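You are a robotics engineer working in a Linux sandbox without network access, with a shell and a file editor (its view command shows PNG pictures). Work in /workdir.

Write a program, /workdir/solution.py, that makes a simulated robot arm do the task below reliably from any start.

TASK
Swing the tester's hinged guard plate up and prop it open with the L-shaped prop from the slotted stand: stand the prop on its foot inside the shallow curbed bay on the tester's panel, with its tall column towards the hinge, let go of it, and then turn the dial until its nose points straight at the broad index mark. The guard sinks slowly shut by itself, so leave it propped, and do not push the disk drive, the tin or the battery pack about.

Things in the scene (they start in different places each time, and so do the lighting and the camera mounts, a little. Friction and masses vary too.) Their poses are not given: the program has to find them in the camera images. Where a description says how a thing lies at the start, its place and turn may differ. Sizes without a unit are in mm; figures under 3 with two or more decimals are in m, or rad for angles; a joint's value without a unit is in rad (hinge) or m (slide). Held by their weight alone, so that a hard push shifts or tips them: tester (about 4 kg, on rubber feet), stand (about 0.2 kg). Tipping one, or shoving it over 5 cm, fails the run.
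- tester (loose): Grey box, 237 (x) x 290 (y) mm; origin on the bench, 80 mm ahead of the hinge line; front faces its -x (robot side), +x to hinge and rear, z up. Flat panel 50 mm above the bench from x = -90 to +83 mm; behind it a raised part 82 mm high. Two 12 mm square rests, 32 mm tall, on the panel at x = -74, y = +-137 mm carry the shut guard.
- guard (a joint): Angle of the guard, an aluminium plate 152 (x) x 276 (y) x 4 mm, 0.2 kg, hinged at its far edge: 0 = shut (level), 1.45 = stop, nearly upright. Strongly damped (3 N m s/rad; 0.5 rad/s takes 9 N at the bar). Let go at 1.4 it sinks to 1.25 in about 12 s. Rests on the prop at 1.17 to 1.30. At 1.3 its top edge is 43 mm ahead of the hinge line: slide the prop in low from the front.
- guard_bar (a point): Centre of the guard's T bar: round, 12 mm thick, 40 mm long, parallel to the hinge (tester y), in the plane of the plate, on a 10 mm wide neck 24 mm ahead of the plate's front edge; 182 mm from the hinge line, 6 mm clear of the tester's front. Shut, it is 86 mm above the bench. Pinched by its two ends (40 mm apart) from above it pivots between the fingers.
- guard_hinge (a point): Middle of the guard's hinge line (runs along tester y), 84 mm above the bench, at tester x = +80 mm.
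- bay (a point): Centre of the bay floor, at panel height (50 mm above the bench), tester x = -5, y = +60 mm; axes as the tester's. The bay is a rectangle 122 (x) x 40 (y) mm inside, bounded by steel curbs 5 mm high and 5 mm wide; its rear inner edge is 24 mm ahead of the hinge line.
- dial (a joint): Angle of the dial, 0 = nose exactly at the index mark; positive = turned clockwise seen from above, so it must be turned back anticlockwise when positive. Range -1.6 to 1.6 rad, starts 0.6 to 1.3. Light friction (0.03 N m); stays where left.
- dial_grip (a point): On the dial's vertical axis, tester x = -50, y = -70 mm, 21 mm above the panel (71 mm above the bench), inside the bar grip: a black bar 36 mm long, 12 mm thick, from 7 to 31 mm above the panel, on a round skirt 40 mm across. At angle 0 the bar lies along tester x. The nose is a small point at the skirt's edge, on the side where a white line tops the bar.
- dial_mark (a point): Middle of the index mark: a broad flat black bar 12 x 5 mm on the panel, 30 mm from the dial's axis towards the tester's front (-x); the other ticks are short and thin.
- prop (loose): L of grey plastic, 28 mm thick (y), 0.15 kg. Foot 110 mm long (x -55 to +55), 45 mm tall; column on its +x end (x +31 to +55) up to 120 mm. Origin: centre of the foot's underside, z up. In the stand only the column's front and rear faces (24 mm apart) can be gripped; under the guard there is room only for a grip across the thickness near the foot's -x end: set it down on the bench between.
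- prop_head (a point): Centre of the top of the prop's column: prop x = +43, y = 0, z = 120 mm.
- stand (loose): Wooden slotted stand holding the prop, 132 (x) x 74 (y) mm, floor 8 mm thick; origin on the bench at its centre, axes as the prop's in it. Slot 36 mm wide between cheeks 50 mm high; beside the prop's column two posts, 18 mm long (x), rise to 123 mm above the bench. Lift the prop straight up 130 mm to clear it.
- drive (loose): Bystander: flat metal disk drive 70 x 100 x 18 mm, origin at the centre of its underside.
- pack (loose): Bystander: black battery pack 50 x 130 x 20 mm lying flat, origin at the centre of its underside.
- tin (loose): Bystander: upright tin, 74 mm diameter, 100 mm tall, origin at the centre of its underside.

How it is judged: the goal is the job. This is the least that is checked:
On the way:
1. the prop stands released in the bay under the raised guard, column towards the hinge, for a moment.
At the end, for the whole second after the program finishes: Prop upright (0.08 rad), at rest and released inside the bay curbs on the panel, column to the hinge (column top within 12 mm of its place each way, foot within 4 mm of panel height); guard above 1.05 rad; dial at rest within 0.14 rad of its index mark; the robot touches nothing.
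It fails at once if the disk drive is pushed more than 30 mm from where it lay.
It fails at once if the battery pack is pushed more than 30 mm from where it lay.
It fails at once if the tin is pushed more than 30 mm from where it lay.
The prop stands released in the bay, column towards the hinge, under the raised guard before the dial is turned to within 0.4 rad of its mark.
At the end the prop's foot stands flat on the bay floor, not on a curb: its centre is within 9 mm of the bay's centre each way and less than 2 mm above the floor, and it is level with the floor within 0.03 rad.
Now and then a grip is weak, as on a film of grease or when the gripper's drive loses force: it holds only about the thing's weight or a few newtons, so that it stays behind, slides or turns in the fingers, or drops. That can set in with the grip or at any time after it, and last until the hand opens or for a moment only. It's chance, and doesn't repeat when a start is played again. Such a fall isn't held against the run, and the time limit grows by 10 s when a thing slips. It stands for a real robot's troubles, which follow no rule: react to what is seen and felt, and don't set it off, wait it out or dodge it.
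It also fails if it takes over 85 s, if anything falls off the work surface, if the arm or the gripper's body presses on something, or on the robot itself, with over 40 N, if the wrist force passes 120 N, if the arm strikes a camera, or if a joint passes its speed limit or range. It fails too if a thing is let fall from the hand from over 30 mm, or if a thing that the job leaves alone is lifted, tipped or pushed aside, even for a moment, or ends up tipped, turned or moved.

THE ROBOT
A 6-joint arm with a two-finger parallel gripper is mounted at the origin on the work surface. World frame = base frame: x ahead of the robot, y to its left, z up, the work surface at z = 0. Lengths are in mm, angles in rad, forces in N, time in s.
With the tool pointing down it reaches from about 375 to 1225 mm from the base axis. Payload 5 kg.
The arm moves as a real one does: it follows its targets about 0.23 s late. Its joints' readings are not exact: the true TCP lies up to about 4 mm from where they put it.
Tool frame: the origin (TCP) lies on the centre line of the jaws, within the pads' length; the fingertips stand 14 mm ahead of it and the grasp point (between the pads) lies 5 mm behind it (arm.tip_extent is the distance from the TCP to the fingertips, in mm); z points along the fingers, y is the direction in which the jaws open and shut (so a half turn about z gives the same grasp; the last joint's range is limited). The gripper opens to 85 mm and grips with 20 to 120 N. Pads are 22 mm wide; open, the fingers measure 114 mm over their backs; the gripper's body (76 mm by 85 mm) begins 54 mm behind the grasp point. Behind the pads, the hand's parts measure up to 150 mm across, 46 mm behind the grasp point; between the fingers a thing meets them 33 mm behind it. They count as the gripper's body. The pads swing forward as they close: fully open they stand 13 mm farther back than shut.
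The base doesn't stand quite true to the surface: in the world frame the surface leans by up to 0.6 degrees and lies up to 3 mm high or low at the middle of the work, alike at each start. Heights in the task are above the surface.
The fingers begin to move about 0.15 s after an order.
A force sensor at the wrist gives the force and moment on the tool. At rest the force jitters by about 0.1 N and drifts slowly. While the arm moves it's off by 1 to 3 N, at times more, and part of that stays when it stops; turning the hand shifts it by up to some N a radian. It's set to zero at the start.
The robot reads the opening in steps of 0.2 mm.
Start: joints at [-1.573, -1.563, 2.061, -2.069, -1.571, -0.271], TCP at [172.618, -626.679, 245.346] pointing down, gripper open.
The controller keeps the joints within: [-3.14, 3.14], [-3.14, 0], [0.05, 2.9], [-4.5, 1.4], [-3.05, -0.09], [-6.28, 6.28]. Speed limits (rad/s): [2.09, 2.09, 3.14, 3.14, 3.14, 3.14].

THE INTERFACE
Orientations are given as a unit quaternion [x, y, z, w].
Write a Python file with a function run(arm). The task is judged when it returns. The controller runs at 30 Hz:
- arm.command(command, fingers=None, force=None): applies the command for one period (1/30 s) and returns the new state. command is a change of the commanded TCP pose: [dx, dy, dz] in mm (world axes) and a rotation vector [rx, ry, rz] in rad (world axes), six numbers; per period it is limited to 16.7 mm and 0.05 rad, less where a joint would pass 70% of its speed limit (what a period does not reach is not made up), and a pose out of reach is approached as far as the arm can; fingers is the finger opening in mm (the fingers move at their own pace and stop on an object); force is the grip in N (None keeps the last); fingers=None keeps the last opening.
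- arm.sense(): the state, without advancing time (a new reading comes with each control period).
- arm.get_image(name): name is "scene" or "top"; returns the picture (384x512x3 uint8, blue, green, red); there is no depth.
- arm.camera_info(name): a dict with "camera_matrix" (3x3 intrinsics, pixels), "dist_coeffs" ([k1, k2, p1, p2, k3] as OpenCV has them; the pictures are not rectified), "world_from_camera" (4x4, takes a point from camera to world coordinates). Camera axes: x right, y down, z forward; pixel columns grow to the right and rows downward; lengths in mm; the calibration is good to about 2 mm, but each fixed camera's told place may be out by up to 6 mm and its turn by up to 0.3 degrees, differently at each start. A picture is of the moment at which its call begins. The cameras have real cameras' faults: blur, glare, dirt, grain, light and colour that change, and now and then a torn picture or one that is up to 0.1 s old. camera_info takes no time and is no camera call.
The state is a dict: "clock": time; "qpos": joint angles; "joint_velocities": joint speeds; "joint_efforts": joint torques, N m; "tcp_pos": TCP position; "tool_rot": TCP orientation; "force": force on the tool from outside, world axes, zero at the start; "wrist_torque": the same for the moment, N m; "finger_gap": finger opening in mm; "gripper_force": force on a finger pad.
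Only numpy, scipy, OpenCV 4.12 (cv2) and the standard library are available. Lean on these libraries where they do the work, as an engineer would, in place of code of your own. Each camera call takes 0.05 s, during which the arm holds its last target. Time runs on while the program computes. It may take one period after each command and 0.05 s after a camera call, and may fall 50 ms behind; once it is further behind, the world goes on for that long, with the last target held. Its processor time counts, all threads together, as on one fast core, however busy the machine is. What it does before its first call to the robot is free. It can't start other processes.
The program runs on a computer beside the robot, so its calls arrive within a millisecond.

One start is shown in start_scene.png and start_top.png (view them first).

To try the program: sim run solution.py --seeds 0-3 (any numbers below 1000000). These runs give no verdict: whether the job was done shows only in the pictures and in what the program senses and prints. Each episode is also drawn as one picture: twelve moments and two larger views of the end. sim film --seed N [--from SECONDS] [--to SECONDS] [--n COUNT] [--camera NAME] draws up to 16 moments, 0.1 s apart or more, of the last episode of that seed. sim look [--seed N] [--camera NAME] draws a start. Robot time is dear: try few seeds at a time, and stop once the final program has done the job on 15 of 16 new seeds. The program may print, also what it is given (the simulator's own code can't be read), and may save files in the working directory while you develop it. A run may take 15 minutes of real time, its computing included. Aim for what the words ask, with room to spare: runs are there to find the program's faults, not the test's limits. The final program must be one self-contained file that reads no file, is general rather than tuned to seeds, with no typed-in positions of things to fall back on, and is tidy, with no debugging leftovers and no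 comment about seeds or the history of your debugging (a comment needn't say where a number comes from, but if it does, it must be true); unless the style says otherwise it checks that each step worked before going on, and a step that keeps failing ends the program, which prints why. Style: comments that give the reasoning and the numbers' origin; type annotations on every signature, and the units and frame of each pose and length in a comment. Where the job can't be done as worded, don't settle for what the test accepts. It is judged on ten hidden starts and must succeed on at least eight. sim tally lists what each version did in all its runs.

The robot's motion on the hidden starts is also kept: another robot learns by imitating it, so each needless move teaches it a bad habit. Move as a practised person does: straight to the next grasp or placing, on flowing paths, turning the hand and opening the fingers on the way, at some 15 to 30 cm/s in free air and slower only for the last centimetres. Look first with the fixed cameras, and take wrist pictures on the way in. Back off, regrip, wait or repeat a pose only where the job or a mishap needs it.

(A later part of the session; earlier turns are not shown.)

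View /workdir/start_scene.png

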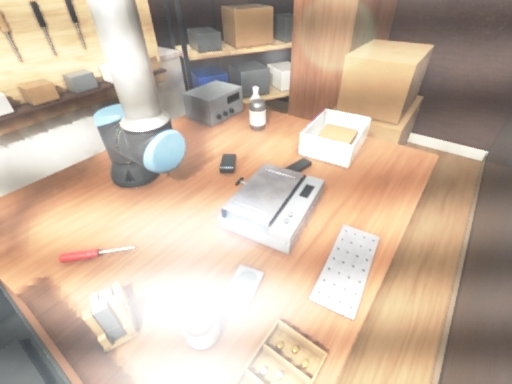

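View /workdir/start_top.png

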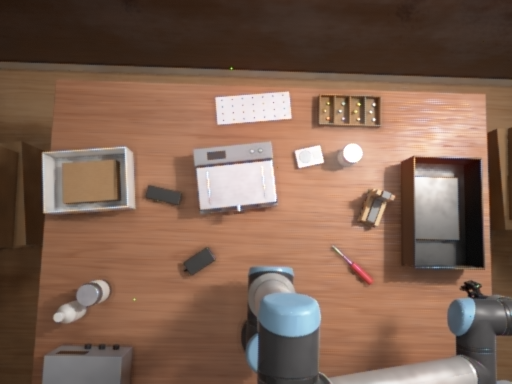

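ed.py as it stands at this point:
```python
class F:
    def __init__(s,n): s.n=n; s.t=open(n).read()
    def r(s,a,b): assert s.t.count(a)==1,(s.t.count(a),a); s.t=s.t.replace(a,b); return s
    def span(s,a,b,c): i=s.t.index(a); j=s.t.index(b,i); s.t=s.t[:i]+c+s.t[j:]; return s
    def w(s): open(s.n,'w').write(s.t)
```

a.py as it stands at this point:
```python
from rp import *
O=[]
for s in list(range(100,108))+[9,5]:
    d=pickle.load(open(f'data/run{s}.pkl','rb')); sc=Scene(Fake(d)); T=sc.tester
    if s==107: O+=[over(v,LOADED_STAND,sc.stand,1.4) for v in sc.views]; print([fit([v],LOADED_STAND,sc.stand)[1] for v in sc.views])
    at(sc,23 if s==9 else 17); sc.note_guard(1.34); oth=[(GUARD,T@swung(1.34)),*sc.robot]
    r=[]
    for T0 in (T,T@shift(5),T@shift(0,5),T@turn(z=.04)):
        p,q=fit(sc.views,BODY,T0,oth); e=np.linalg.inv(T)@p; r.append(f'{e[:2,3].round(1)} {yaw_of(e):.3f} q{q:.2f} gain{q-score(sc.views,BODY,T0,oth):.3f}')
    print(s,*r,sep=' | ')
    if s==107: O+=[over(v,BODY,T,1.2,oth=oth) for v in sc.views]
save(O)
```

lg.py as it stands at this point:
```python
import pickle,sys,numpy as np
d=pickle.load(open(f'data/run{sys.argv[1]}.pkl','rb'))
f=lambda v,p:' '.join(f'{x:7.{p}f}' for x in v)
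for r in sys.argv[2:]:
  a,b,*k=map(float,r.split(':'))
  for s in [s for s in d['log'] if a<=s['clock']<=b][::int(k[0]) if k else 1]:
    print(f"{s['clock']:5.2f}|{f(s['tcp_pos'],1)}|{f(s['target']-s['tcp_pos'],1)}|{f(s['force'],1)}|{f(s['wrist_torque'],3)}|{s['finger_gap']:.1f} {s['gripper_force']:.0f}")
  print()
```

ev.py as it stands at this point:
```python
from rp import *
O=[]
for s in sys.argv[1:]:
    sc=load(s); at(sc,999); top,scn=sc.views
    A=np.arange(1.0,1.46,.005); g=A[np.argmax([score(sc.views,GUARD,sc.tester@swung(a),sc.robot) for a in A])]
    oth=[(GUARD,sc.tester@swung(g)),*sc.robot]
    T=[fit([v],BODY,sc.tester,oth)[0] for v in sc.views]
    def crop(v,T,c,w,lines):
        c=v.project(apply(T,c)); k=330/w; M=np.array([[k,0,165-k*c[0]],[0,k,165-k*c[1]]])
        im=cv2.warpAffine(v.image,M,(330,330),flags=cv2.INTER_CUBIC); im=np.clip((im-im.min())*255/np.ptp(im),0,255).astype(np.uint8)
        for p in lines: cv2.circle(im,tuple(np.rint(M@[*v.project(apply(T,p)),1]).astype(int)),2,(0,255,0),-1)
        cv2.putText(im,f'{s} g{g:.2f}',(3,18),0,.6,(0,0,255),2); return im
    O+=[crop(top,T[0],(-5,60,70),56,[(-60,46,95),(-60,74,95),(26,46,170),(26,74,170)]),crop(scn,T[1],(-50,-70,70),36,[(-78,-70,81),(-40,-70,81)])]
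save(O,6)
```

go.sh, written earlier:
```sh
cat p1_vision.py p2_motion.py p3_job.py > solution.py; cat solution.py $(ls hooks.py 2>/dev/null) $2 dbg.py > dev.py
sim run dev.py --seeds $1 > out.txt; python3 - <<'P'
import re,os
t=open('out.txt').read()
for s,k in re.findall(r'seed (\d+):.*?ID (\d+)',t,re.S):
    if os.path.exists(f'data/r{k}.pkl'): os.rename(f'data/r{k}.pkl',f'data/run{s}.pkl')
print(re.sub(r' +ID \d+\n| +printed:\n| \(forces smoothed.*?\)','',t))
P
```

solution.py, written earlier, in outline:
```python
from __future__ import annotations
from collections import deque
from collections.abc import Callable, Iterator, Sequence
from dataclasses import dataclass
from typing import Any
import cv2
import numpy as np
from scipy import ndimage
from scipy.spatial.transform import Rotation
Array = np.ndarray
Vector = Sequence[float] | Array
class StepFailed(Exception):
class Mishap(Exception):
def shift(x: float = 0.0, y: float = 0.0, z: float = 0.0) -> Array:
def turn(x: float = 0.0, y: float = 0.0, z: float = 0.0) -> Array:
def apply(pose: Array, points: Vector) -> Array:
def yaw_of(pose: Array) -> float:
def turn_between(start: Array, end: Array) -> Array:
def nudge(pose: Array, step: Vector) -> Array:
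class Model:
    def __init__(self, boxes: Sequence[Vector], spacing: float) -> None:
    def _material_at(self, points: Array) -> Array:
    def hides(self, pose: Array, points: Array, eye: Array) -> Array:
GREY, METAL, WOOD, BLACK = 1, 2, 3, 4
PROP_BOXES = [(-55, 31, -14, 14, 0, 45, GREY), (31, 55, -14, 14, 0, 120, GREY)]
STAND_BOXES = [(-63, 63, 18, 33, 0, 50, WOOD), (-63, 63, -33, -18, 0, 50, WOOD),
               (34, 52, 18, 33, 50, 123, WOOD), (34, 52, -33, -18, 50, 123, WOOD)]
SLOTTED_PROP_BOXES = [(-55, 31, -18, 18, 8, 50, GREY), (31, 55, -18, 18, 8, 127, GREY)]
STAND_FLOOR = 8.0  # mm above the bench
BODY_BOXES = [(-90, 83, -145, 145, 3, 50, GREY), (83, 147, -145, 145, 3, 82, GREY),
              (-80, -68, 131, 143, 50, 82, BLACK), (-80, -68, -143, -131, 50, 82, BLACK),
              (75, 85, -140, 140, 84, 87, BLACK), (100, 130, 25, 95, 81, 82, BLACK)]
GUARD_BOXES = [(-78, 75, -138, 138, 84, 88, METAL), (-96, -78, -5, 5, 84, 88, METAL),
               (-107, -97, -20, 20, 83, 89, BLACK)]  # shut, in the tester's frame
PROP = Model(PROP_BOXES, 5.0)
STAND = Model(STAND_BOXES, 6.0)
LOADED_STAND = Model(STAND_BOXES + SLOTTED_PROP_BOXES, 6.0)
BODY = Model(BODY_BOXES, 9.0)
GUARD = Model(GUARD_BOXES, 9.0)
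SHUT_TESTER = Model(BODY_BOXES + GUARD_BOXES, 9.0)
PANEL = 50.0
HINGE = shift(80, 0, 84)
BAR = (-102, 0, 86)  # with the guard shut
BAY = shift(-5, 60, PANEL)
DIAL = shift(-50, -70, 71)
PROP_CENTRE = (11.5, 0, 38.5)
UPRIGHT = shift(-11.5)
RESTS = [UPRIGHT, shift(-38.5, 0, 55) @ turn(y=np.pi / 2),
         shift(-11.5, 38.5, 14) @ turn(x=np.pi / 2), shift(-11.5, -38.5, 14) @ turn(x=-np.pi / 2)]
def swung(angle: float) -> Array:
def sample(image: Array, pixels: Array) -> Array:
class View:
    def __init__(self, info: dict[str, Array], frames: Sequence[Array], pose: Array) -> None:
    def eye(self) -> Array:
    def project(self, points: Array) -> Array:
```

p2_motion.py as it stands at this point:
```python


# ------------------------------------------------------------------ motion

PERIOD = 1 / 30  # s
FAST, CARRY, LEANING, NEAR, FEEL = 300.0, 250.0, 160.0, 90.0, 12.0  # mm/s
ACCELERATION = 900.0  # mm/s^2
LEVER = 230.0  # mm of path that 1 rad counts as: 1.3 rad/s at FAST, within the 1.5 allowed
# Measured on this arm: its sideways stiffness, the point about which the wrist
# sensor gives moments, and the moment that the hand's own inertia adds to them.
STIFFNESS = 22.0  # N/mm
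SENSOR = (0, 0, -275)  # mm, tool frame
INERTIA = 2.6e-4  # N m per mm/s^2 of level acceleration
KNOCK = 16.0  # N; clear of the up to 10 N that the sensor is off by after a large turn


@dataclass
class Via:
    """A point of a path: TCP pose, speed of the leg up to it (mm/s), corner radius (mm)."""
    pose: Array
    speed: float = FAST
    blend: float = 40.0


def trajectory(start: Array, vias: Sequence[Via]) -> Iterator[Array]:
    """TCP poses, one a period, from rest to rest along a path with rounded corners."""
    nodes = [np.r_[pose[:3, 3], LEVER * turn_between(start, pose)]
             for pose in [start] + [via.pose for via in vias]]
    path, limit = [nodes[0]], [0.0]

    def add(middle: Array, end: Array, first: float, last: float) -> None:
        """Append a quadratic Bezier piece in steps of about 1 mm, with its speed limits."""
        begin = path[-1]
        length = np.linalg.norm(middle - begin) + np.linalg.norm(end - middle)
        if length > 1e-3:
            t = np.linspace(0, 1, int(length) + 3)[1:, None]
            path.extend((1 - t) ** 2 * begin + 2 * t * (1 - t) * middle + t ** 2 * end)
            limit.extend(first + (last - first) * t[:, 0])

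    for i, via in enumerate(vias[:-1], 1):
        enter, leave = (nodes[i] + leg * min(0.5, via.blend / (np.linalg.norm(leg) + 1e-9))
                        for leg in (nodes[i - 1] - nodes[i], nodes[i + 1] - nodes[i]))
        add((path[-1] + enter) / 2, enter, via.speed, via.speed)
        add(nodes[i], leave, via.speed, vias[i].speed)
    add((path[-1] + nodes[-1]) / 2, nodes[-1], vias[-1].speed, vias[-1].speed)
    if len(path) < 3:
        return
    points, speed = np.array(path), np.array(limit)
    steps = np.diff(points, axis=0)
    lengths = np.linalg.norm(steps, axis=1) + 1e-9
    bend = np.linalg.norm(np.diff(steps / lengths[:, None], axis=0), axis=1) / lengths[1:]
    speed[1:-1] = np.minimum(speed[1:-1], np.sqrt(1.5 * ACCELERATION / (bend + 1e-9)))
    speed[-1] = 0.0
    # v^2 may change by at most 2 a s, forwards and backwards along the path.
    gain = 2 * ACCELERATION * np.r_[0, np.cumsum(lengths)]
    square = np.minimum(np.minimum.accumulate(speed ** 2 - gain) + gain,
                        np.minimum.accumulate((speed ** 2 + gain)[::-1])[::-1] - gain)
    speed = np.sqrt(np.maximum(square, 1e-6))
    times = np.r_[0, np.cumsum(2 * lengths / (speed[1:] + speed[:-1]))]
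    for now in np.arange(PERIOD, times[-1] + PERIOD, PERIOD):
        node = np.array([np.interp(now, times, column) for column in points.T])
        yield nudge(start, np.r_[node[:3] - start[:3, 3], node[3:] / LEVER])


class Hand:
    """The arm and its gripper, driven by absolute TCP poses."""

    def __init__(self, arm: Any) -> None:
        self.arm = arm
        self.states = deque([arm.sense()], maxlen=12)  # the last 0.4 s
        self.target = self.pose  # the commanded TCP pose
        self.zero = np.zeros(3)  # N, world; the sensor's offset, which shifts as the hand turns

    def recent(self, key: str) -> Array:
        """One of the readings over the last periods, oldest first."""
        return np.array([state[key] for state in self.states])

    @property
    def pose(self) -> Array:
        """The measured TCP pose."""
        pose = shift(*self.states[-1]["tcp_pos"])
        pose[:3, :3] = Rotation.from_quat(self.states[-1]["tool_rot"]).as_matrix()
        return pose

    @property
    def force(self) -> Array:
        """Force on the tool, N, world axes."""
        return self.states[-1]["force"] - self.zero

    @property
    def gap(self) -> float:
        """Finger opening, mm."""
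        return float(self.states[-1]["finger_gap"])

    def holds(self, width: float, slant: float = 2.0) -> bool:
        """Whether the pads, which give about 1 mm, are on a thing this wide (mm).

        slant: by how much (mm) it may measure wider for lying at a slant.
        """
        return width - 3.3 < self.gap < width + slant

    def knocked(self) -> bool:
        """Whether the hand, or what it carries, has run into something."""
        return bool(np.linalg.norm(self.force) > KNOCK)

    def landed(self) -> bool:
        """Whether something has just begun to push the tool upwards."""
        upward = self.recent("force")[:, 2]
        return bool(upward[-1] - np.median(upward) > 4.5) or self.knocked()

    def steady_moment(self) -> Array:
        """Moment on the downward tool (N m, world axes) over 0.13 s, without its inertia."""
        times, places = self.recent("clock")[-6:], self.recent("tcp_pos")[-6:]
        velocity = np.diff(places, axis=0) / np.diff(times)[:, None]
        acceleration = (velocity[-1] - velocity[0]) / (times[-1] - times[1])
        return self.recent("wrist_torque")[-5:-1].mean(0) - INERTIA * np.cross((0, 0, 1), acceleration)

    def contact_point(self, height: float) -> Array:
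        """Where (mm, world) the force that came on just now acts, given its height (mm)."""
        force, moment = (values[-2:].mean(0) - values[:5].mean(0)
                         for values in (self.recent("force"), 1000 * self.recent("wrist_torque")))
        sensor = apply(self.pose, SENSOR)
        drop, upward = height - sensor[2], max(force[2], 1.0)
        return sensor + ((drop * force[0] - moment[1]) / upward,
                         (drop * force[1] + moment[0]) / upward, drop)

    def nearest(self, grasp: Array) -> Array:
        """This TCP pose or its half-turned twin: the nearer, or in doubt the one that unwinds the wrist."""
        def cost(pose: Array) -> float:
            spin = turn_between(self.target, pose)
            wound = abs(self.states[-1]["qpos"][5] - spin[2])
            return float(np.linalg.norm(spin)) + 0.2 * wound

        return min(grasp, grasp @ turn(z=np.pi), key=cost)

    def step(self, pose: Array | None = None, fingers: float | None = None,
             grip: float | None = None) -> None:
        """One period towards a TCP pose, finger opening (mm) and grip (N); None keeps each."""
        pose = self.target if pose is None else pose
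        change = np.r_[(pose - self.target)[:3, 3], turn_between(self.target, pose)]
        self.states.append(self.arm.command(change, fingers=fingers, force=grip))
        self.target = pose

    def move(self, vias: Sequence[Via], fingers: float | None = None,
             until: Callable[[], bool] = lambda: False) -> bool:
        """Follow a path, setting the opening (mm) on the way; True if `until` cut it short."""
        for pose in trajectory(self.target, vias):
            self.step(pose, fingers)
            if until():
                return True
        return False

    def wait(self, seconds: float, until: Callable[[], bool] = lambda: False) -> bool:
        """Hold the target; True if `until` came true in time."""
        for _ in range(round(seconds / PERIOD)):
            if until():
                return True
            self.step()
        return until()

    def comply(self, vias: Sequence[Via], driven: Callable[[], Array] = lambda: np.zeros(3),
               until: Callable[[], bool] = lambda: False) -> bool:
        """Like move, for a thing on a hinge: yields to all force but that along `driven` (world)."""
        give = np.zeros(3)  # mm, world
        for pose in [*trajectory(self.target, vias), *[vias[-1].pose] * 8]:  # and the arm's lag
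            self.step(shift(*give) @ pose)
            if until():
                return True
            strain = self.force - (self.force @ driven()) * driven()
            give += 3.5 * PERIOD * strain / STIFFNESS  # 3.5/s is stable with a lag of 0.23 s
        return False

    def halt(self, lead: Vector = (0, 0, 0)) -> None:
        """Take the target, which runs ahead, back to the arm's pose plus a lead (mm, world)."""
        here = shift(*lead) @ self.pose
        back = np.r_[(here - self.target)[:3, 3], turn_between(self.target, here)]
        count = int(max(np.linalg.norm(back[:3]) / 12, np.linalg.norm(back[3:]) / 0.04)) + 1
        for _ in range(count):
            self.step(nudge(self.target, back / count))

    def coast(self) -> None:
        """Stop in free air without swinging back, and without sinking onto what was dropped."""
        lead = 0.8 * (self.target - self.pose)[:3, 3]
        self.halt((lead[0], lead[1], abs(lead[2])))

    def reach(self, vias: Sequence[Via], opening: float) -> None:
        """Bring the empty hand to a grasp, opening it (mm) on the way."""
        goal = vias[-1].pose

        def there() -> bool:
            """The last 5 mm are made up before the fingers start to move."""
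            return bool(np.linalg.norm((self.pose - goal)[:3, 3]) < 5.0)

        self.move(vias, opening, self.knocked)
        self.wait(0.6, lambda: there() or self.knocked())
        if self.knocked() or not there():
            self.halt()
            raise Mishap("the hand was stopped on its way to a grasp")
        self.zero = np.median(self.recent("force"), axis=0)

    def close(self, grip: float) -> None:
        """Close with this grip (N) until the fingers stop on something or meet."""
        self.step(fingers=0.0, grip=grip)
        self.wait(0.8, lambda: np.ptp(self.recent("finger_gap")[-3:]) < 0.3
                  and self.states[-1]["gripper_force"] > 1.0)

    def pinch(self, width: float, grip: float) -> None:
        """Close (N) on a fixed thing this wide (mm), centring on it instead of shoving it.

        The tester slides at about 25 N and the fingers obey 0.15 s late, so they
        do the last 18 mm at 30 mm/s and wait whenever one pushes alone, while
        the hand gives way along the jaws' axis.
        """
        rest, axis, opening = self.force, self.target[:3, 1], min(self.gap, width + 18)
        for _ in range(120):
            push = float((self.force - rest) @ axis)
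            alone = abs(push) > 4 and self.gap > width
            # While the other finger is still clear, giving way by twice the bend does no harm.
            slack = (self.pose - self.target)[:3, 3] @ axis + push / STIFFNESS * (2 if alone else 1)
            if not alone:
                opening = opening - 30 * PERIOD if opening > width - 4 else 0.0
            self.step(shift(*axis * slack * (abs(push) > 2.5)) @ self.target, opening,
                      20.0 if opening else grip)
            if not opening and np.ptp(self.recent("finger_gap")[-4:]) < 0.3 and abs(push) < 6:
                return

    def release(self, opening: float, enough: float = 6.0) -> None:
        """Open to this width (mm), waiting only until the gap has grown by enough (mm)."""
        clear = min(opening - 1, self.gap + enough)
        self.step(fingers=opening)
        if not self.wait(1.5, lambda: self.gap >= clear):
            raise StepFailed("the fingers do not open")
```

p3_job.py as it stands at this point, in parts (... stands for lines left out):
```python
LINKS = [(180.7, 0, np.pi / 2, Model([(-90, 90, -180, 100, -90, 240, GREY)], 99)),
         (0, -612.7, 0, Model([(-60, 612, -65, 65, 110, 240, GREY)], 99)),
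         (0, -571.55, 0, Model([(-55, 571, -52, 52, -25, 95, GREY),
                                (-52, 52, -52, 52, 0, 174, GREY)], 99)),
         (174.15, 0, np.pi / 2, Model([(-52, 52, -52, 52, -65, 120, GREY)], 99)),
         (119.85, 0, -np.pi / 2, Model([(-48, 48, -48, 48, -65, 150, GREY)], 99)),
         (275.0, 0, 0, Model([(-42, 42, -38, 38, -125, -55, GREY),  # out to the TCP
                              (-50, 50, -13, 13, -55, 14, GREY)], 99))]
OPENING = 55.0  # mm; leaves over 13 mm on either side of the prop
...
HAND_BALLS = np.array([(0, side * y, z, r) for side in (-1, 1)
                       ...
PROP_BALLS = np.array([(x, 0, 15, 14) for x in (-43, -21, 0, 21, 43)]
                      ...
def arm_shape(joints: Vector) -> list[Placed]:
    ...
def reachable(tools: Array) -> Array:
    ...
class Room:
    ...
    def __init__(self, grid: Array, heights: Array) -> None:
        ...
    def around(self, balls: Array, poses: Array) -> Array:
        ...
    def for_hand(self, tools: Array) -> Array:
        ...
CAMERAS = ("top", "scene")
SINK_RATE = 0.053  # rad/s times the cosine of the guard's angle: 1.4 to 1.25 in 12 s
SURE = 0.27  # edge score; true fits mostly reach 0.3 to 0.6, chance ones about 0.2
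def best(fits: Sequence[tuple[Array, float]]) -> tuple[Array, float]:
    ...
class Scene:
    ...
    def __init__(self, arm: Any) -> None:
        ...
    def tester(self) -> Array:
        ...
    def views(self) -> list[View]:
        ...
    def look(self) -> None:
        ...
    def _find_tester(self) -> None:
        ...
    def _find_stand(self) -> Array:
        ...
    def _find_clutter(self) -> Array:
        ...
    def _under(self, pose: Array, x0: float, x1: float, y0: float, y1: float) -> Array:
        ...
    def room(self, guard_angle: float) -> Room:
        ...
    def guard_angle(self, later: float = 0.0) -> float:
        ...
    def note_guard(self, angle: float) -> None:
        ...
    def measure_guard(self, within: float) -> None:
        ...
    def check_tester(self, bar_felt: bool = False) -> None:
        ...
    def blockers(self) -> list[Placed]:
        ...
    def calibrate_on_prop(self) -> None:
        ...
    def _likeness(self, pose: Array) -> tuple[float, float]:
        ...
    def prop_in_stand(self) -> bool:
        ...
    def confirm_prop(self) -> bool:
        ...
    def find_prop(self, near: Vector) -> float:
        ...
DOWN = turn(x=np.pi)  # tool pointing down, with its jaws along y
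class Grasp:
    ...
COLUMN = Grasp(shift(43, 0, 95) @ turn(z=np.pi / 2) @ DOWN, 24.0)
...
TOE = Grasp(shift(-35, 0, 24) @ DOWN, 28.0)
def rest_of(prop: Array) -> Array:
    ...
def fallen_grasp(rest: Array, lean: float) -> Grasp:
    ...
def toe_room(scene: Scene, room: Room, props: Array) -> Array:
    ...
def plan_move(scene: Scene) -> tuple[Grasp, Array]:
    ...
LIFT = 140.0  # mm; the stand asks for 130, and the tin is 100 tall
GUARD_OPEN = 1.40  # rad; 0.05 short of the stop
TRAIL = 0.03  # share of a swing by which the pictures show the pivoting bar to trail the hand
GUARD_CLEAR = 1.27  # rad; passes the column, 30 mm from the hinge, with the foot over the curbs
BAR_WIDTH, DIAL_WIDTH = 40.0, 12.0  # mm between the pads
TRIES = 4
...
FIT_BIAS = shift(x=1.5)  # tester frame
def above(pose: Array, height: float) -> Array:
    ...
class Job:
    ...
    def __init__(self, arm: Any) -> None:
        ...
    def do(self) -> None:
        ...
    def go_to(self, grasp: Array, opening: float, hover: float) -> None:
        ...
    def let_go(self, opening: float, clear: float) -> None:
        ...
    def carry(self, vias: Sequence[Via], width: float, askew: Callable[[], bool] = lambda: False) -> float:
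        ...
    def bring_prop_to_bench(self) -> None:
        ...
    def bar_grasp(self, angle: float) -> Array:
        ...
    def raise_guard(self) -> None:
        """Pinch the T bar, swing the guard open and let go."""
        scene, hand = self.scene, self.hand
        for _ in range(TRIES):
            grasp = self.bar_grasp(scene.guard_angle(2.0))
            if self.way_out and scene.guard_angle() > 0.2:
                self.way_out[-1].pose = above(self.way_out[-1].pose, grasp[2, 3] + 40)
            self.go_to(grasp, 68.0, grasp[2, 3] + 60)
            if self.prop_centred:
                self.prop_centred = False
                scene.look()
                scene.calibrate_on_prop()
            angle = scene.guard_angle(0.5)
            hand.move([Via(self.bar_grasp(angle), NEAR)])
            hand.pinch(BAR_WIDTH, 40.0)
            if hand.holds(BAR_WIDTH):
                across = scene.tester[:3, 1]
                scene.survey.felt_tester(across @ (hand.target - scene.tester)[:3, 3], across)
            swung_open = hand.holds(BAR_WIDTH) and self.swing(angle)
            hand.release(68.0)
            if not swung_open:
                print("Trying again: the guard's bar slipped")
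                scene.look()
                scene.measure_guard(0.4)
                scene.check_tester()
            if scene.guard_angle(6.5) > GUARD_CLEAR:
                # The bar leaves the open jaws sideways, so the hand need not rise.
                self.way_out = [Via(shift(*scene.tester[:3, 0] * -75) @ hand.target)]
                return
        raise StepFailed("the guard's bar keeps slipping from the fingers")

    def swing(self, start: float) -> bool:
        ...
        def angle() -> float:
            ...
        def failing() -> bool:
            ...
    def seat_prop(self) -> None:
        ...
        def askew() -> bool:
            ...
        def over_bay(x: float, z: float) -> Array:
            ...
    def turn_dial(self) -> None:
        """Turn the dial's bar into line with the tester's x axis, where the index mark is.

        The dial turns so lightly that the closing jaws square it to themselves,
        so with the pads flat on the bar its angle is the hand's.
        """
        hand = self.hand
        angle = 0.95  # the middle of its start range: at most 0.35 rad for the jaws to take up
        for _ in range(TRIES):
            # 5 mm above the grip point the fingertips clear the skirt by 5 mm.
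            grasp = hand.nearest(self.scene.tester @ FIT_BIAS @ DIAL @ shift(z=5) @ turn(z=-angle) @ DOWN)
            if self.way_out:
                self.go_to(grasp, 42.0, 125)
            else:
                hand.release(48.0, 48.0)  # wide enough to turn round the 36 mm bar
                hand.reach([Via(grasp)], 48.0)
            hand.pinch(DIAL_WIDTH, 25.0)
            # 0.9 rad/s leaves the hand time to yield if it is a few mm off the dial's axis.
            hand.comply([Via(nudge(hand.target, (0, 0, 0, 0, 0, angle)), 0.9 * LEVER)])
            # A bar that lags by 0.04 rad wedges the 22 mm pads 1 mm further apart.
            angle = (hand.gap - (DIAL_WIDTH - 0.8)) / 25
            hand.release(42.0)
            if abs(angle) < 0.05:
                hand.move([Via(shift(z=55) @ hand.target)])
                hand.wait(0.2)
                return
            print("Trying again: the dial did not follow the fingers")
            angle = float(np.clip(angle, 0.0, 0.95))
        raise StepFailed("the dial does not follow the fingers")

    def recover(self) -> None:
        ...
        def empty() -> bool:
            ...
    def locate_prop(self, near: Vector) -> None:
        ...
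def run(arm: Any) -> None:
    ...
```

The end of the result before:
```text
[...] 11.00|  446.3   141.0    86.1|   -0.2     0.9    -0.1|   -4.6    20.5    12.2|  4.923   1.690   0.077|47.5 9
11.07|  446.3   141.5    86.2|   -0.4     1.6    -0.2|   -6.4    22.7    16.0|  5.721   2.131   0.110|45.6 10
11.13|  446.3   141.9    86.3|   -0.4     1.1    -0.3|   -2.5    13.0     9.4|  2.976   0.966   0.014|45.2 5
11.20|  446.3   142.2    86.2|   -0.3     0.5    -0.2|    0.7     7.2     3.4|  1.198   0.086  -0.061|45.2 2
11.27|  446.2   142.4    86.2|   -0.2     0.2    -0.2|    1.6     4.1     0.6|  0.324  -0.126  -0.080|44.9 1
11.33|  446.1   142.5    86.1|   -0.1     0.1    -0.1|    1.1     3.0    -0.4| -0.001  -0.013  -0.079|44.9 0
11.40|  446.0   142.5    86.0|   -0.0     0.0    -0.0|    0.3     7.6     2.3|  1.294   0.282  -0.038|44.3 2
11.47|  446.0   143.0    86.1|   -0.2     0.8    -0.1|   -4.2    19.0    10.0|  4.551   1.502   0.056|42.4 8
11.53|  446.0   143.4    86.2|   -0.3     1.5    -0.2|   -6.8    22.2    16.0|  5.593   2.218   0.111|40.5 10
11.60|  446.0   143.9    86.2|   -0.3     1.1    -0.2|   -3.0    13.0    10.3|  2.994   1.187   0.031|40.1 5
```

```bash
cd /workdir; sed -i 's/def _c(s):/def _c(s,**k):/; s/_ct(s)$/_ct(s,**k)/' hooks.py; python3 - <<'E'
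from ed import F
f=F('p2_motion.py')
f.r("def pinch(self, width: float, grip: float) -> None:","def pinch(self, width: float, grip: float, square: bool) -> None:")
f.r("        the hand gives way along the jaws' axis.\n","        the hand gives way along the jaws' axis. If the thing is square to the\n        jaws, the gap still left at that moment is twice the way to its middle.\n")
f.span("            # While the other finger","            if not alone:",'''            way = np.sign(push) * (self.gap - width) / 2 if alone and square else push / STIFFNESS
            slack = (self.pose - self.target)[:3, 3] @ axis + way
''')
f.r("alone = abs(push) > 4 and","alone = abs(push) > 3 and").r("(abs(push) > 2.5)) @ self.target, opening,","(abs(push) > 3)) @ self.target, opening,")
f.w()
F('p3_job.py').r("pinch(BAR_WIDTH, 40.0)","pinch(BAR_WIDTH, 40.0, square=True)").r("pinch(DIAL_WIDTH, 25.0)","pinch(DIAL_WIDTH, 25.0, square=False)").w()
E
bash go.sh 107,200-207 | grep -vE 'saw_felt|drawn'; python3 a.py | grep -E '^107' | cut -c1-50;  python3 lg.py 107 10.4:11.4:3
```

```text
seed 107: ran (27.01 s, 0.68 s of it while the program computed)
  peaks: {'wrist_N': 29.23, 'joint_speed': 0.33}
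    7.0 carry h=1.2 at [470. -65.]
    11.2 felt_tester 7.7
    16.8 measure_guard 1.33
    19.9 carry h=2.1 at [502. 213.]
seed 200: ran (28.12 s, 0.76 s of it while the program computed)
  peaks: {'wrist_N': 33.0, 'joint_speed': 0.3}
    8.0 carry h=1.3 at [446.  59.]
    12.3 felt_tester 5.3
    17.9 measure_guard 1.39
    21.1 carry h=2.0 at [509. 367.]
seed 201: ran (26.52 s, 0.72 s of it while the program computed)
  peaks: {'wrist_N': 27.26, 'joint_speed': 0.28}
    6.8 carry h=0.8 at [ 542. -115.]
    10.8 felt_tester -1.4
    16.4 measure_guard 1.36
    19.4 carry h=1.9 at [591. 153.]
seed 202: ran (26.94 s, 0.74 s of it while the program computed)
  peaks: {'wrist_N': 28.08, 'joint_speed': 0.29}
    7.0 carry h=0.5 at [ 517. -145.]
    11.3 felt_tester 4.3
    16.8 measure_guard 1.37
    19.8 carry h=1.9 at [498. 128.]
seed 203: ran (29.52 s, 0.68 s of it while the program computed)
  peaks: {'wrist_N': 33.69, 'joint_speed': 0.28}
    7.6 carry h=1.5 at [446.  72.]
    11.8 felt_tester -1.5
    17.3 measure_guard 1.37
    Trying again: the grip went slack
    18.6 measure_guard 1.37
    19.4 measure_guard 1.36
    22.4 carry h=1.9 at [525. 330.]
seed 204: ran (27.89 s, 0.62 s of it while the program computed)
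  peaks: {'wrist_N': 27.57, 'joint_speed': 0.28}
    7.7 carry h=1.5 at [446.  83.]
    12.1 felt_tester 3.5
    17.7 measure_guard 1.34
    20.8 carry h=2.0 at [517. 372.]
seed 205: ran (26.87 s, 0.63 s of it while the program computed)
  peaks: {'wrist_N': 28.33, 'joint_speed': 0.3}
    6.7 carry h=0.6 at [ 494. -157.]
    10.9 felt_tester 1.4
    16.5 measure_guard 1.34
    19.7 carry h=2.0 at [503. 173.]
seed 206: ran (27.04 s, 0.64 s of it while the program computed)
  peaks: {'wrist_N': 28.72, 'joint_speed': 0.36}
    6.6 carry h=1.3 at [446. -83.]
    10.9 felt_tester 1.9
    16.5 measure_guard 1.33
    19.6 carry h=1.9 at [470. 235.]
seed 207: ran (26.7 s, 0.63 s of it while the program computed)
  peaks: {'wrist_N': 24.09, 'joint_speed': 0.32}
    7.1 carry h=0.4 at [ 458. -139.]
    11.1 felt_tester 0.2
    16.6 measure_guard 1.34
    19.6 carry h=2.0 at [506. 124.]
9 run

107 | [ 1. -0.] 0.003 q0.53 gain0.004 | [ 1. -0.] 
10.41|  447.3   138.4    86.0|   -0.9    -0.1    -0.0|    0.6     2.8    -0.1| -0.034   0.009  -0.077|57.4 0
10.51|  447.0   139.2    86.2|   -1.5     6.3    -0.2|   -2.1    20.5    12.5|  5.108   0.862  -0.006|52.5 9
10.61|  446.7   141.1    86.3|   -1.1     4.4    -0.3|    1.2     2.6    -0.5| -0.072  -0.020  -0.074|50.0 0
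10.71|  445.9   143.1    86.0|   -0.4     2.4    -0.0|    1.2     2.9     0.5| -0.028   0.025  -0.067|50.0 0
10.81|  445.7   144.4    86.0|   -0.2     1.2    -0.0|    1.0     3.2     0.3| -0.031   0.015  -0.078|48.3 0
10.91|  445.6   145.0    86.0|   -0.1     0.5     0.0|    1.0     2.9     0.4| -0.037   0.015  -0.077|45.4 0
11.01|  445.6   145.3    86.0|   -0.0     0.2     0.0|    1.0     3.1     0.1| -0.046   0.006  -0.066|42.4 0
11.11|  445.6   145.7    86.0|   -0.0    -0.1    -0.0|   -3.3    10.7     8.3|  2.083   1.132  -0.001|39.5 14
11.21|  445.6   145.8    86.1|   -0.1     0.2    -0.1|   -4.9     6.8    10.3|  1.145   1.638  -0.041|38.8 39
11.31|  445.6   145.9    86.2|    0.0     0.1     1.9|   -4.4     4.4     9.3|  0.482   1.500  -0.044|38.8 39
```

```bash
cd /workdir; sim run solution.py --seeds 208-215 > out2.txt; sed 's/ (forces smoothed.*limit)//' out2.txt | grep -v drawn; python3 ev.py 200 201 202 203 204 205 206 207; python3 - <<'E'
import re,cv2,numpy as np
O=[]
for p in re.findall(r'picture: (\S+)',open('out2.txt').read()):
    i=cv2.imread(p); O+=[cv2.resize(i[790:1010,140:480],None,fx=2,fy=2,interpolation=cv2.INTER_CUBIC),cv2.resize(i[810:1000,830:990],(370,440),interpolation=cv2.INTER_CUBIC)]
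cv2.imwrite('z2.png',np.vstack([np.hstack(O[k:k+4]) for k in range(0,16,4)]))
E
```

View /workdir/z.png

View /workdir/z2.png

```text
seed 208: ran (27.07 s, 0.67 s of it while the program computed)
  peaks: {'wrist_N': 29.96, 'joint_speed': 0.32}
seed 209: ran (27.7 s, 0.7 s of it while the program computed)
  peaks: {'wrist_N': 37.21, 'joint_speed': 0.29}
seed 210: ran (26.94 s, 0.74 s of it while the program computed)
  peaks: {'wrist_N': 33.27, 'joint_speed': 0.35}
seed 211: ran (27.54 s, 0.74 s of it while the program computed)
  peaks: {'wrist_N': 33.84, 'joint_speed': 0.28}
seed 212: ran (26.81 s, 0.71 s of it while the program computed)
  peaks: {'wrist_N': 56.35, 'joint_speed': 0.34}
seed 213: ran (30.34 s, 0.71 s of it while the program computed)
  peaks: {'wrist_N': 28.21, 'joint_speed': 0.29}
  printed:
    Trying again: the prop turned in the fingers
seed 214: ran (26.5 s, 0.7 s of it while the program computed)
  peaks: {'wrist_N': 31.65, 'joint_speed': 0.31}
seed 215: ran (27.14 s, 0.68 s of it while the program computed)
  peaks: {'wrist_N': 32.45, 'joint_speed': 0.28}
8 run
```

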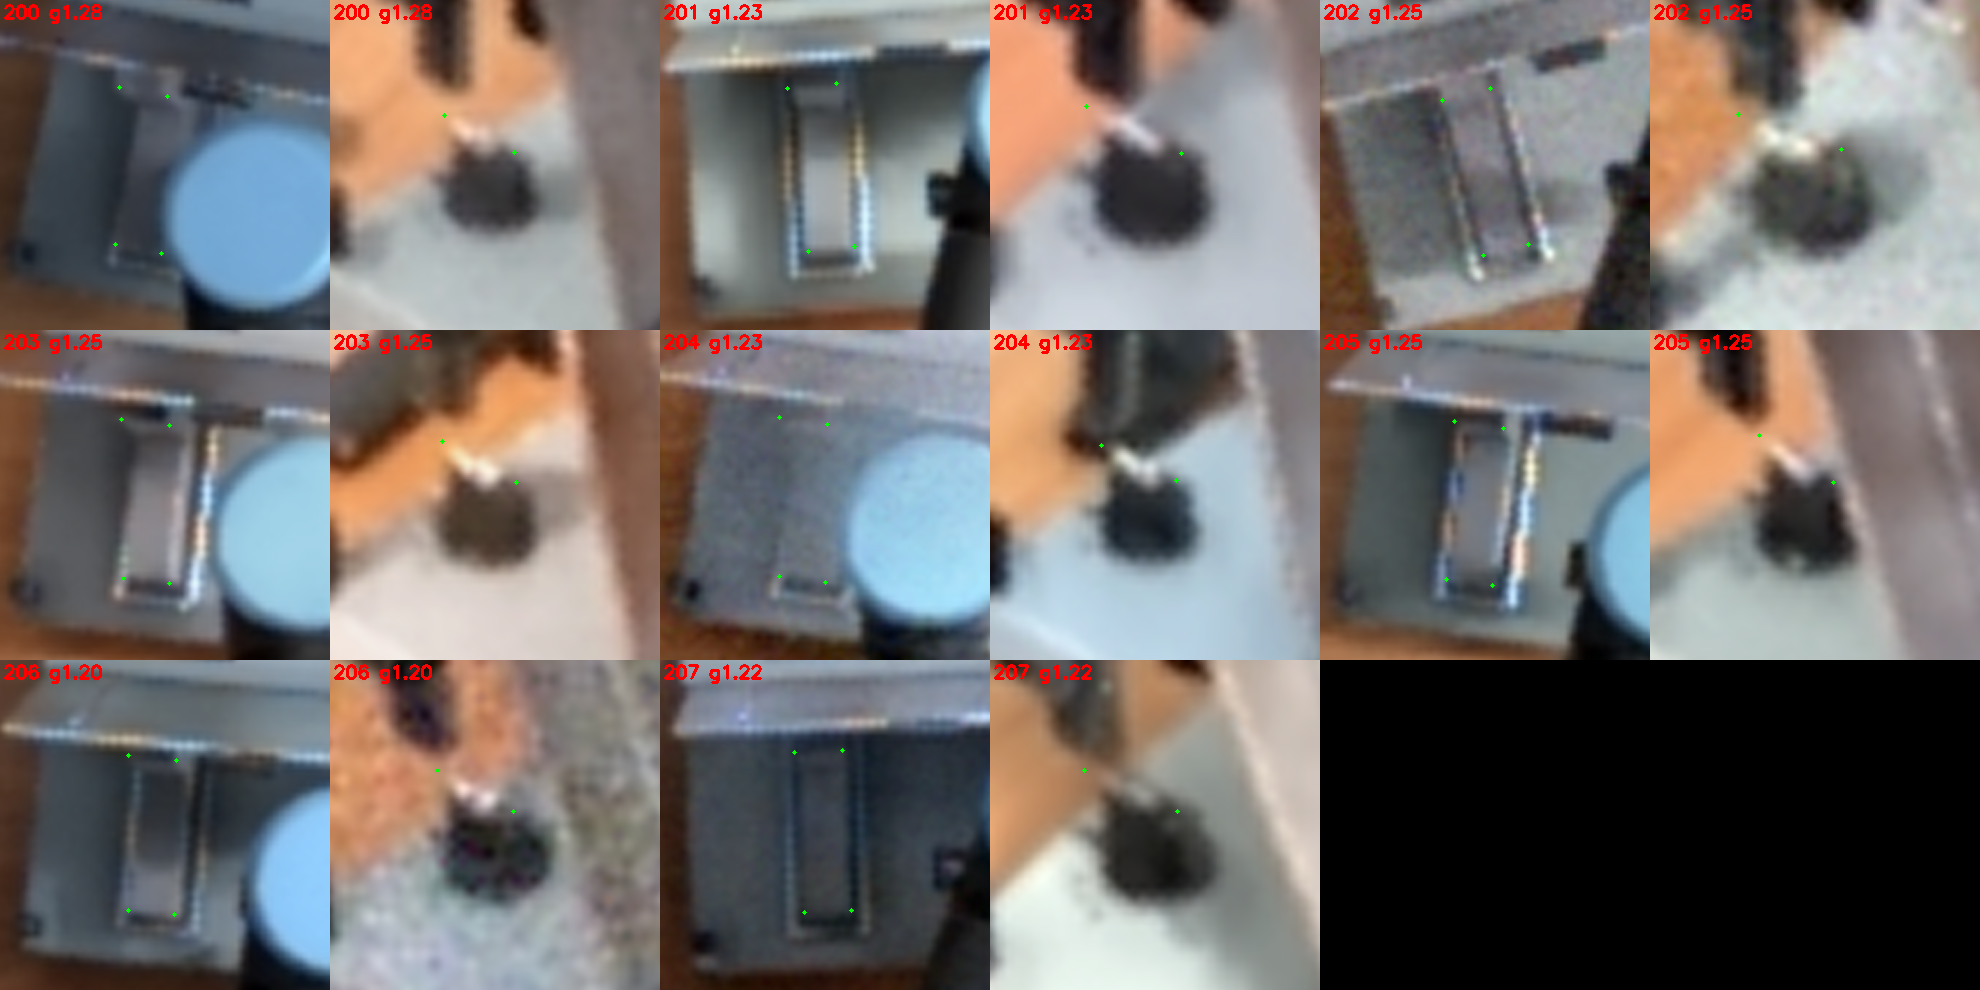

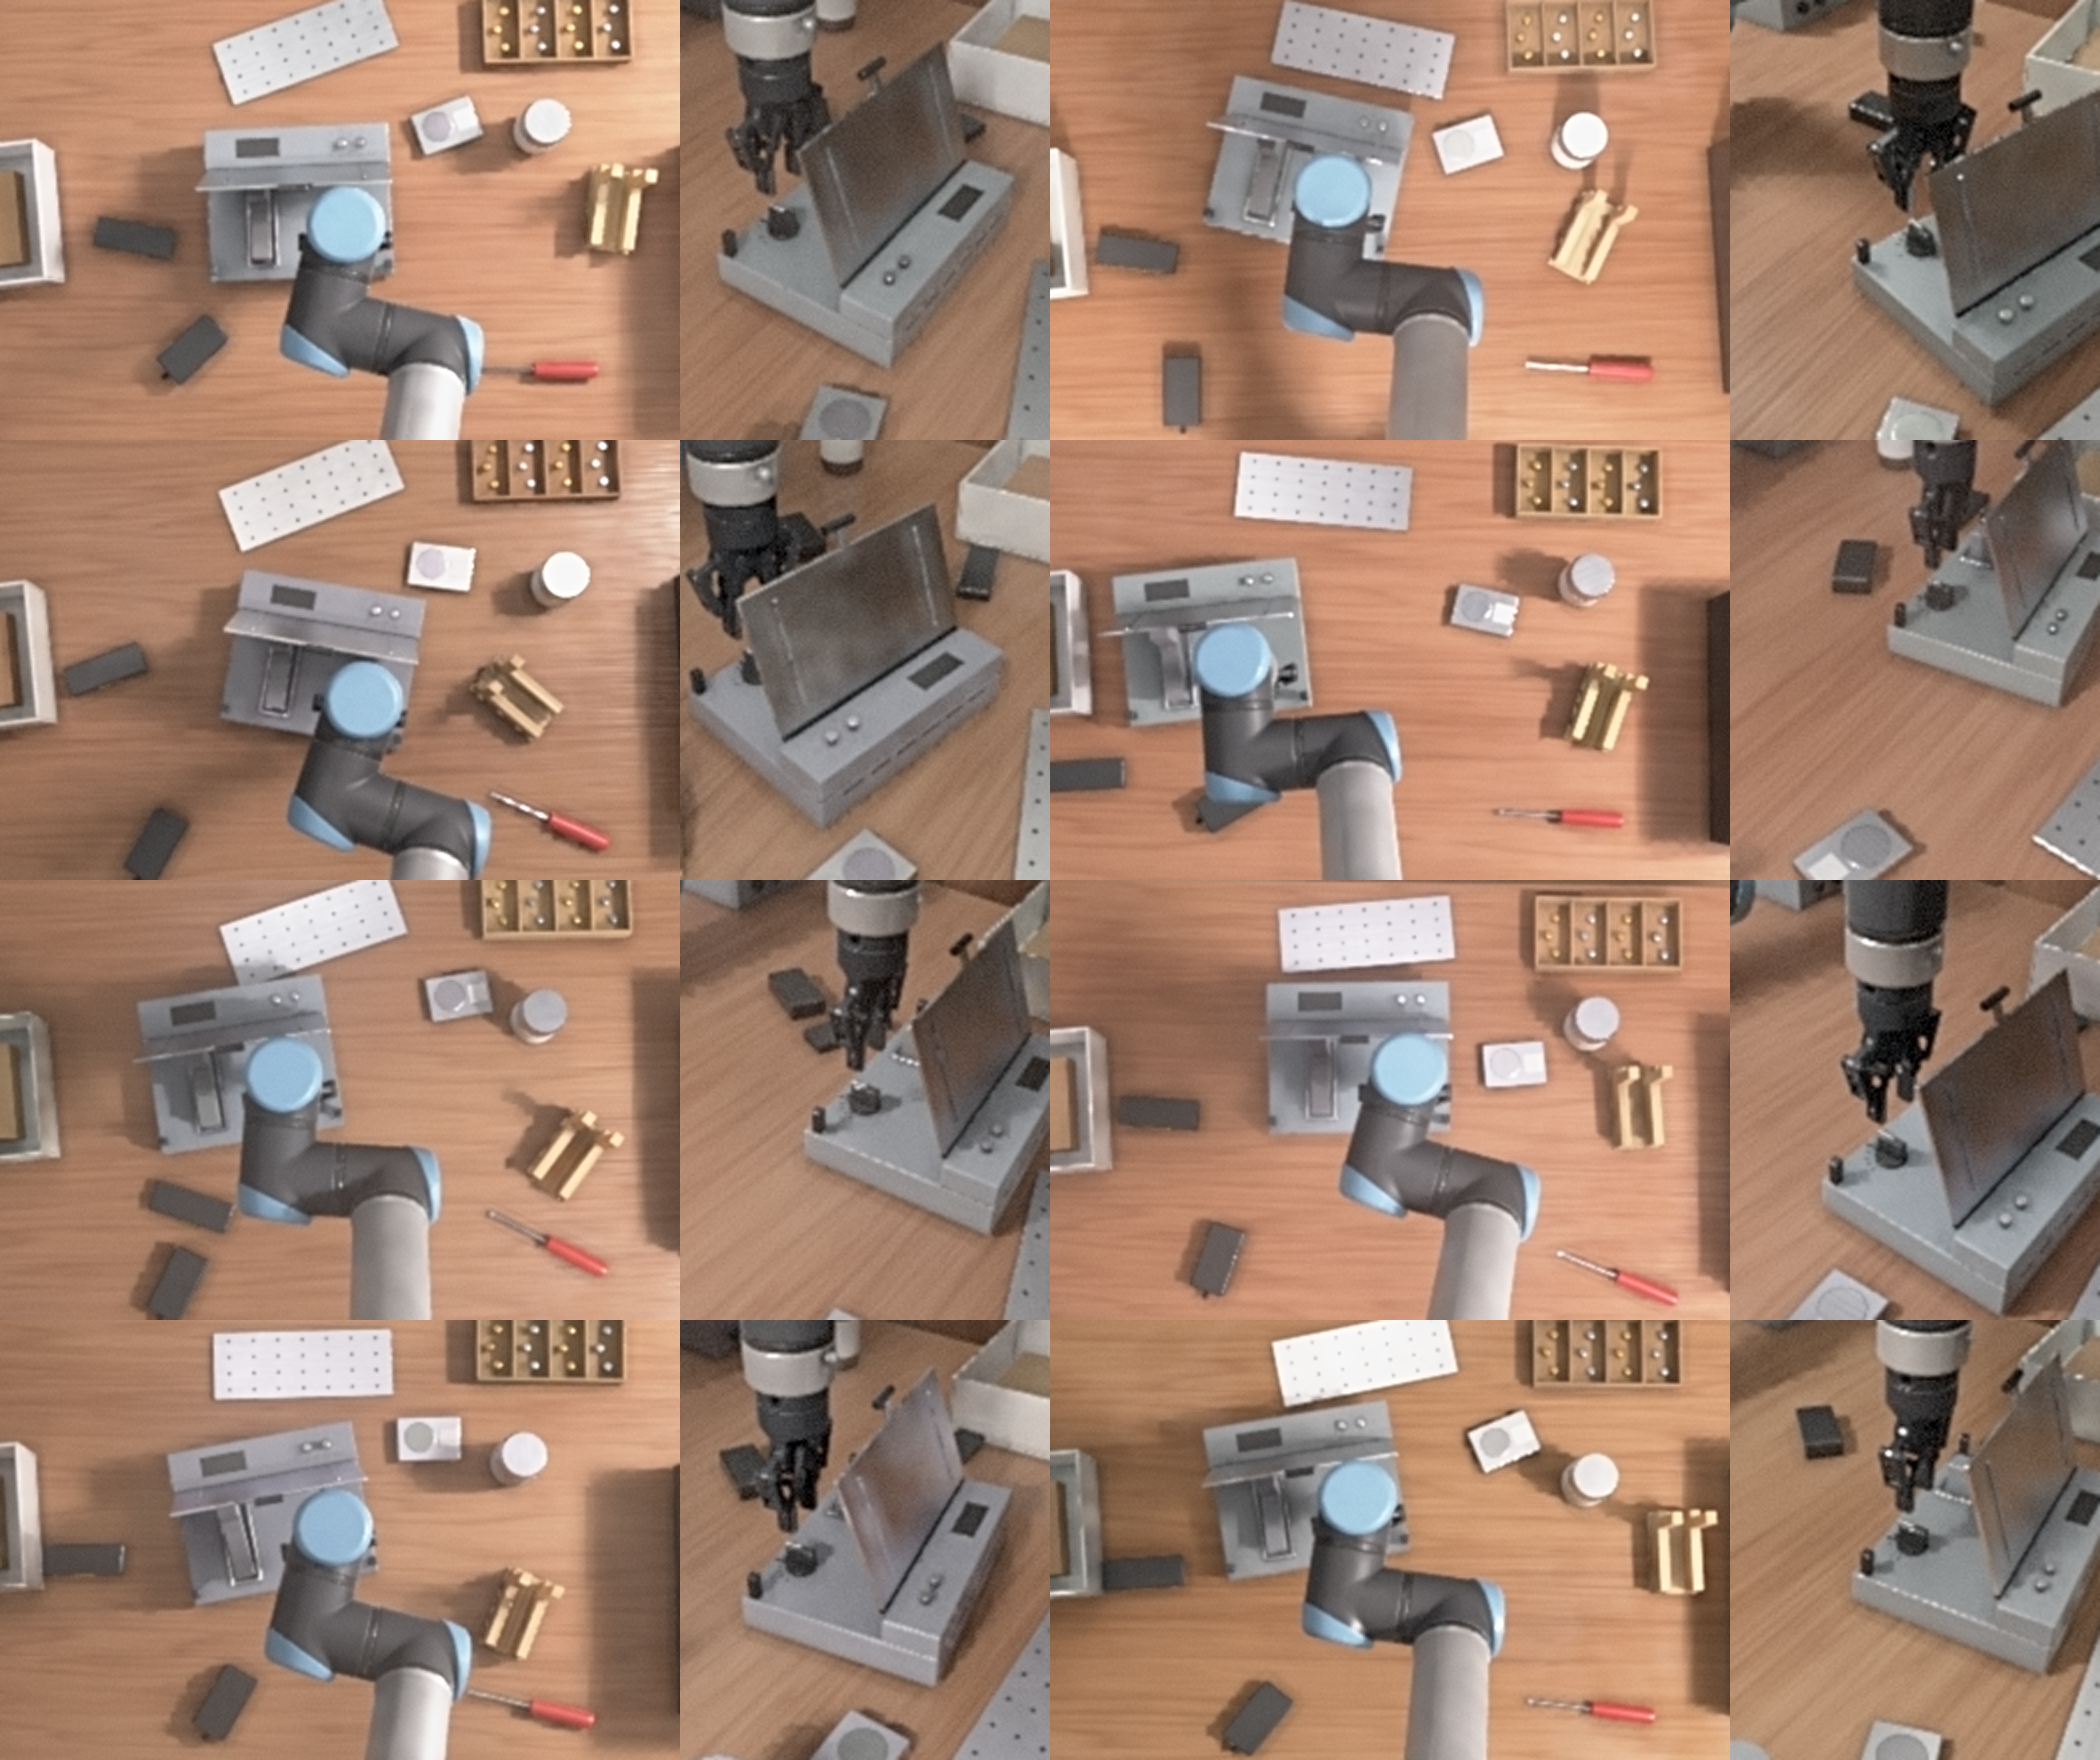

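```bash
cd /workdir; python3 - <<'E'
import ast,re
s=open('solution.py').read(); t=ast.parse(s)
fs=[n for n in ast.walk(t) if isinstance(n,ast.FunctionDef)]
print('unannotated',[f.name for f in fs if f.returns is None or any(a.annotation is None and a.arg!='self' for a in f.args.args)])
names=[f.name for f in fs]+[n.id for a in t.body if isinstance(a,ast.Assign) for n in ast.walk(a.targets[0]) if isinstance(n,ast.Name)]
print('unused',[n for n in names if len(re.findall(rf'\b{n}\b',s))<2], re.findall(r'seed|pickle|open\(|imwrite',s), s.count('\n'))
E
mkdir -p dev && mv $(ls *.py | grep -v '^solution.py') go.sh ids *.txt res.pkl m_*.png z*.png data dev/; ls; sim tally | tail -8
```

```text
unannotated []
unused ['ON_BENCH'] [] 1350
dev
pics
solution.py
start_scene.png
start_top.png
version 6, dev.py: 6 runs, on seeds 5,8,10-13; peak wrist force 36 N, highest fall 0 mm, largest shift of a thing to be left alone 0 mm
version 7, dev.py: 6 runs, on seeds 0,2,4,7,10,13; peak wrist force 41 N, highest fall 123 mm, largest shift of a thing to be left alone 11 mm
version 8, dev.py: 5 runs, on seeds 0,4,6,10,13; peak wrist force 46 N, highest fall 98 mm, largest shift of a thing to be left alone 4 mm
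version 9, dev.py: 3 runs, on seeds 0,8,12; peak wrist force 43 N, highest fall 123 mm, largest shift of a thing to be left alone 2 mm
version 10, dev.py: 8 runs, on seeds 100-107; peak wrist force 36 N, highest fall 0 mm, largest shift of a thing to be left alone 0 mm
version 11, dev.py: 2 runs, on seeds 100,107; peak wrist force 35 N, highest fall 0 mm, largest shift of a thing to be left alone 0 mm
version 12, dev.py: 9 runs, on seeds 107,200-207; peak wrist force 34 N, highest fall 0 mm, largest shift of a thing to be left alone 0 mm
version 13, solution.py as it stands: 8 runs, on seeds 208-215; peak wrist force 56 N, highest fall 0 mm, largest shift of a thing to be left alone 0 mm
```

```bash
cd /workdir; sed -i '/^ON_BENCH = /d' solution.py dev/p1_vision.py; python3 -B -c "import solution; print(solution.run)"; sim run solution.py --seeds 212 | head -3
```

```text
<function run at 0x7fb10bcd25c0>
seed 212: ran (26.72 s, 0.62 s of it while the program computed)
  peaks (forces smoothed over 0.04 s; joint_speed as a share of its limit): {'wrist_N': 63.86, 'joint_speed': 0.34}
seed 212 drawn, picture: /workdir/pics/film_75_212.png
```

```bash
cd /workdir; mkdir -p data; cat solution.py dev/hooks.py dev/dbg.py > t.py; sim run t.py --seeds 212; mv data/r*.pkl dev/data/run212.pkl; rm -r t.py data; cd dev; T=$(python3 -c "
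import pickle,numpy as np
L=pickle.load(open('data/run212.pkl','rb'))['log']; t=max(L,key=lambda x:np.linalg.norm(x['force']))['clock']; print(f'{t-.3}:{t+.2}')"); python3 lg.py 212 $T 3.4:4.1:2
```

```text
seed 212: ran (27.11 s, 0.68 s of it while the program computed)
  peaks (forces smoothed over 0.04 s; joint_speed as a share of its limit): {'wrist_N': 27.85, 'joint_speed': 0.34}
  printed:
    ID 3675560
    7.3 carry h=1.4 at [494. -16.]
    10.3 saw_felt cam1 [-2.3  0.8]
    11.4 felt_tester 1.4
    16.9 measure_guard 1.37
    20.0 carry h=2.0 at [520. 261.]
seed 212 drawn, picture: /workdir/pics/film_76_212.png
1 run
 7.08|  493.1   -15.6   102.2|    0.1     0.0    -6.1|    0.4    -0.3    -1.9|  0.020  -0.064  -0.006|23.0 79
 7.11|  493.1   -15.6   101.0|    0.1     0.0    -5.3|    0.2    -0.7    -2.5|  0.019  -0.071  -0.006|23.0 79
 7.14|  493.1   -15.6   100.0|    0.1     0.0    -4.7|   -0.2    -0.5    -2.4|  0.009  -0.073  -0.001|23.0 79
 7.17|  493.1   -15.6    99.1|    0.1    -0.0    -4.2|    0.0    -0.2    -2.3|  0.022  -0.072  -0.010|23.0 79
 7.21|  493.1   -15.6    98.3|    0.1    -0.0    -3.8|    0.6    -0.3    -2.3|  0.015  -0.060  -0.005|23.0 79
 7.24|  493.1   -15.6    97.6|    0.1    -0.0    -3.5|    0.4    -0.3    -2.2|  0.011  -0.060  -0.001|23.0 79
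 7.28|  493.1   -15.5    97.0|    0.1    -0.0    -3.3|    0.5     0.0    -1.9|  0.014  -0.068  -0.013|23.0 79
 7.31|  493.1   -15.6    96.4|    0.1    -0.0    -3.1|   -4.5     1.5    19.5|  0.388   1.368   0.004|23.0 82
 7.34|  493.5   -15.8    96.4|   -0.4     0.2     0.5|   -5.3     1.1    25.2|  0.364   2.022  -0.006|23.0 82
 7.38|  493.9   -16.0    96.3|   -0.8     0.4     0.5|   -7.8     1.2    31.8|  0.417   2.847  -0.014|23.2 83
 7.41|  494.1   -16.0    96.4|   -1.0     0.5     0.5|   -6.6     0.9    25.4|  0.345   2.294  -0.008|23.0 83
 7.44|  494.1   -16.0    96.4|   -1.0     0.5     0.4|   -4.7     0.4    18.9|  0.195   1.589  -0.006|23.0 81
 7.47|  494.0   -16.0    96.5|   -0.8     0.4     0.4|   -1.8    -0.4    11.3| -0.057   0.536  -0.009|23.0 80
 7.51|  493.8   -15.9    96.5|   -0.7     0.3     0.4|    0.4    -0.1    -0.1|  0.023  -0.018  -0.002|24.5 0
 7.54|  493.4   -15.7    96.3|   -0.3     0.1     0.5|   -0.0    -0.3    -0.4|  0.025   0.023  -0.002|29.1 0
 7.58|  493.3   -15.6    96.3|   -0.1     0.1     1.2|   -0.0    -0.4     0.0|  0.015   0.007  -0.012|34.0 0

 3.41|  475.7  -332.3   111.3|    0.2     0.4    -8.3|    0.9    -1.5    -0.3|  0.036   0.005  -0.034|55.1 0
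 3.48|  475.7  -332.1   107.9|    0.2     0.2    -4.9|    0.7    -1.1    -0.6|  0.026   0.005  -0.041|55.1 0
 3.54|  475.8  -332.0   105.9|    0.1     0.1    -2.9|    0.7    -2.0    -0.1|  0.039   0.010  -0.045|55.1 0
 3.61|  475.8  -331.9   104.7|    0.1     0.1    -1.7|    0.8    -1.6    -0.2|  0.025   0.013  -0.032|55.1 0
 3.67|  475.9  -331.9   104.0|    0.0     0.0    -1.0|    1.2    -1.5    -0.5|  0.021   0.018  -0.046|49.2 0
 3.74|  475.9  -331.9   103.5|    0.0     0.0    -0.5|    1.3    -1.2    -0.7|  0.014   0.015  -0.041|39.2 0
 3.81|  476.0  -331.9   103.4|   -0.0     0.1    -0.4|    1.2    -1.6    -0.2|  0.008  -0.012  -0.037|29.3 0
 3.88|  476.1  -332.2   103.5|   -0.2     0.3    -0.5|    0.4    -0.7     5.2|  0.061   0.093  -0.058|23.0 79
 3.94|  476.1  -332.2   103.5|   -0.2     0.3    -0.5|   -0.0    -1.0     6.5|  0.252   0.285  -0.043|23.0 80
 4.01|  476.1  -332.2   103.5|   -0.2     0.3     1.5|   -0.2    -0.8     7.0|  0.298   0.336  -0.037|23.0 80
 4.08|  476.0  -332.0   103.6|   -0.1     0.2     7.4|    0.9    -1.7    -2.3| -0.029  -0.048  -0.044|23.0 79
```

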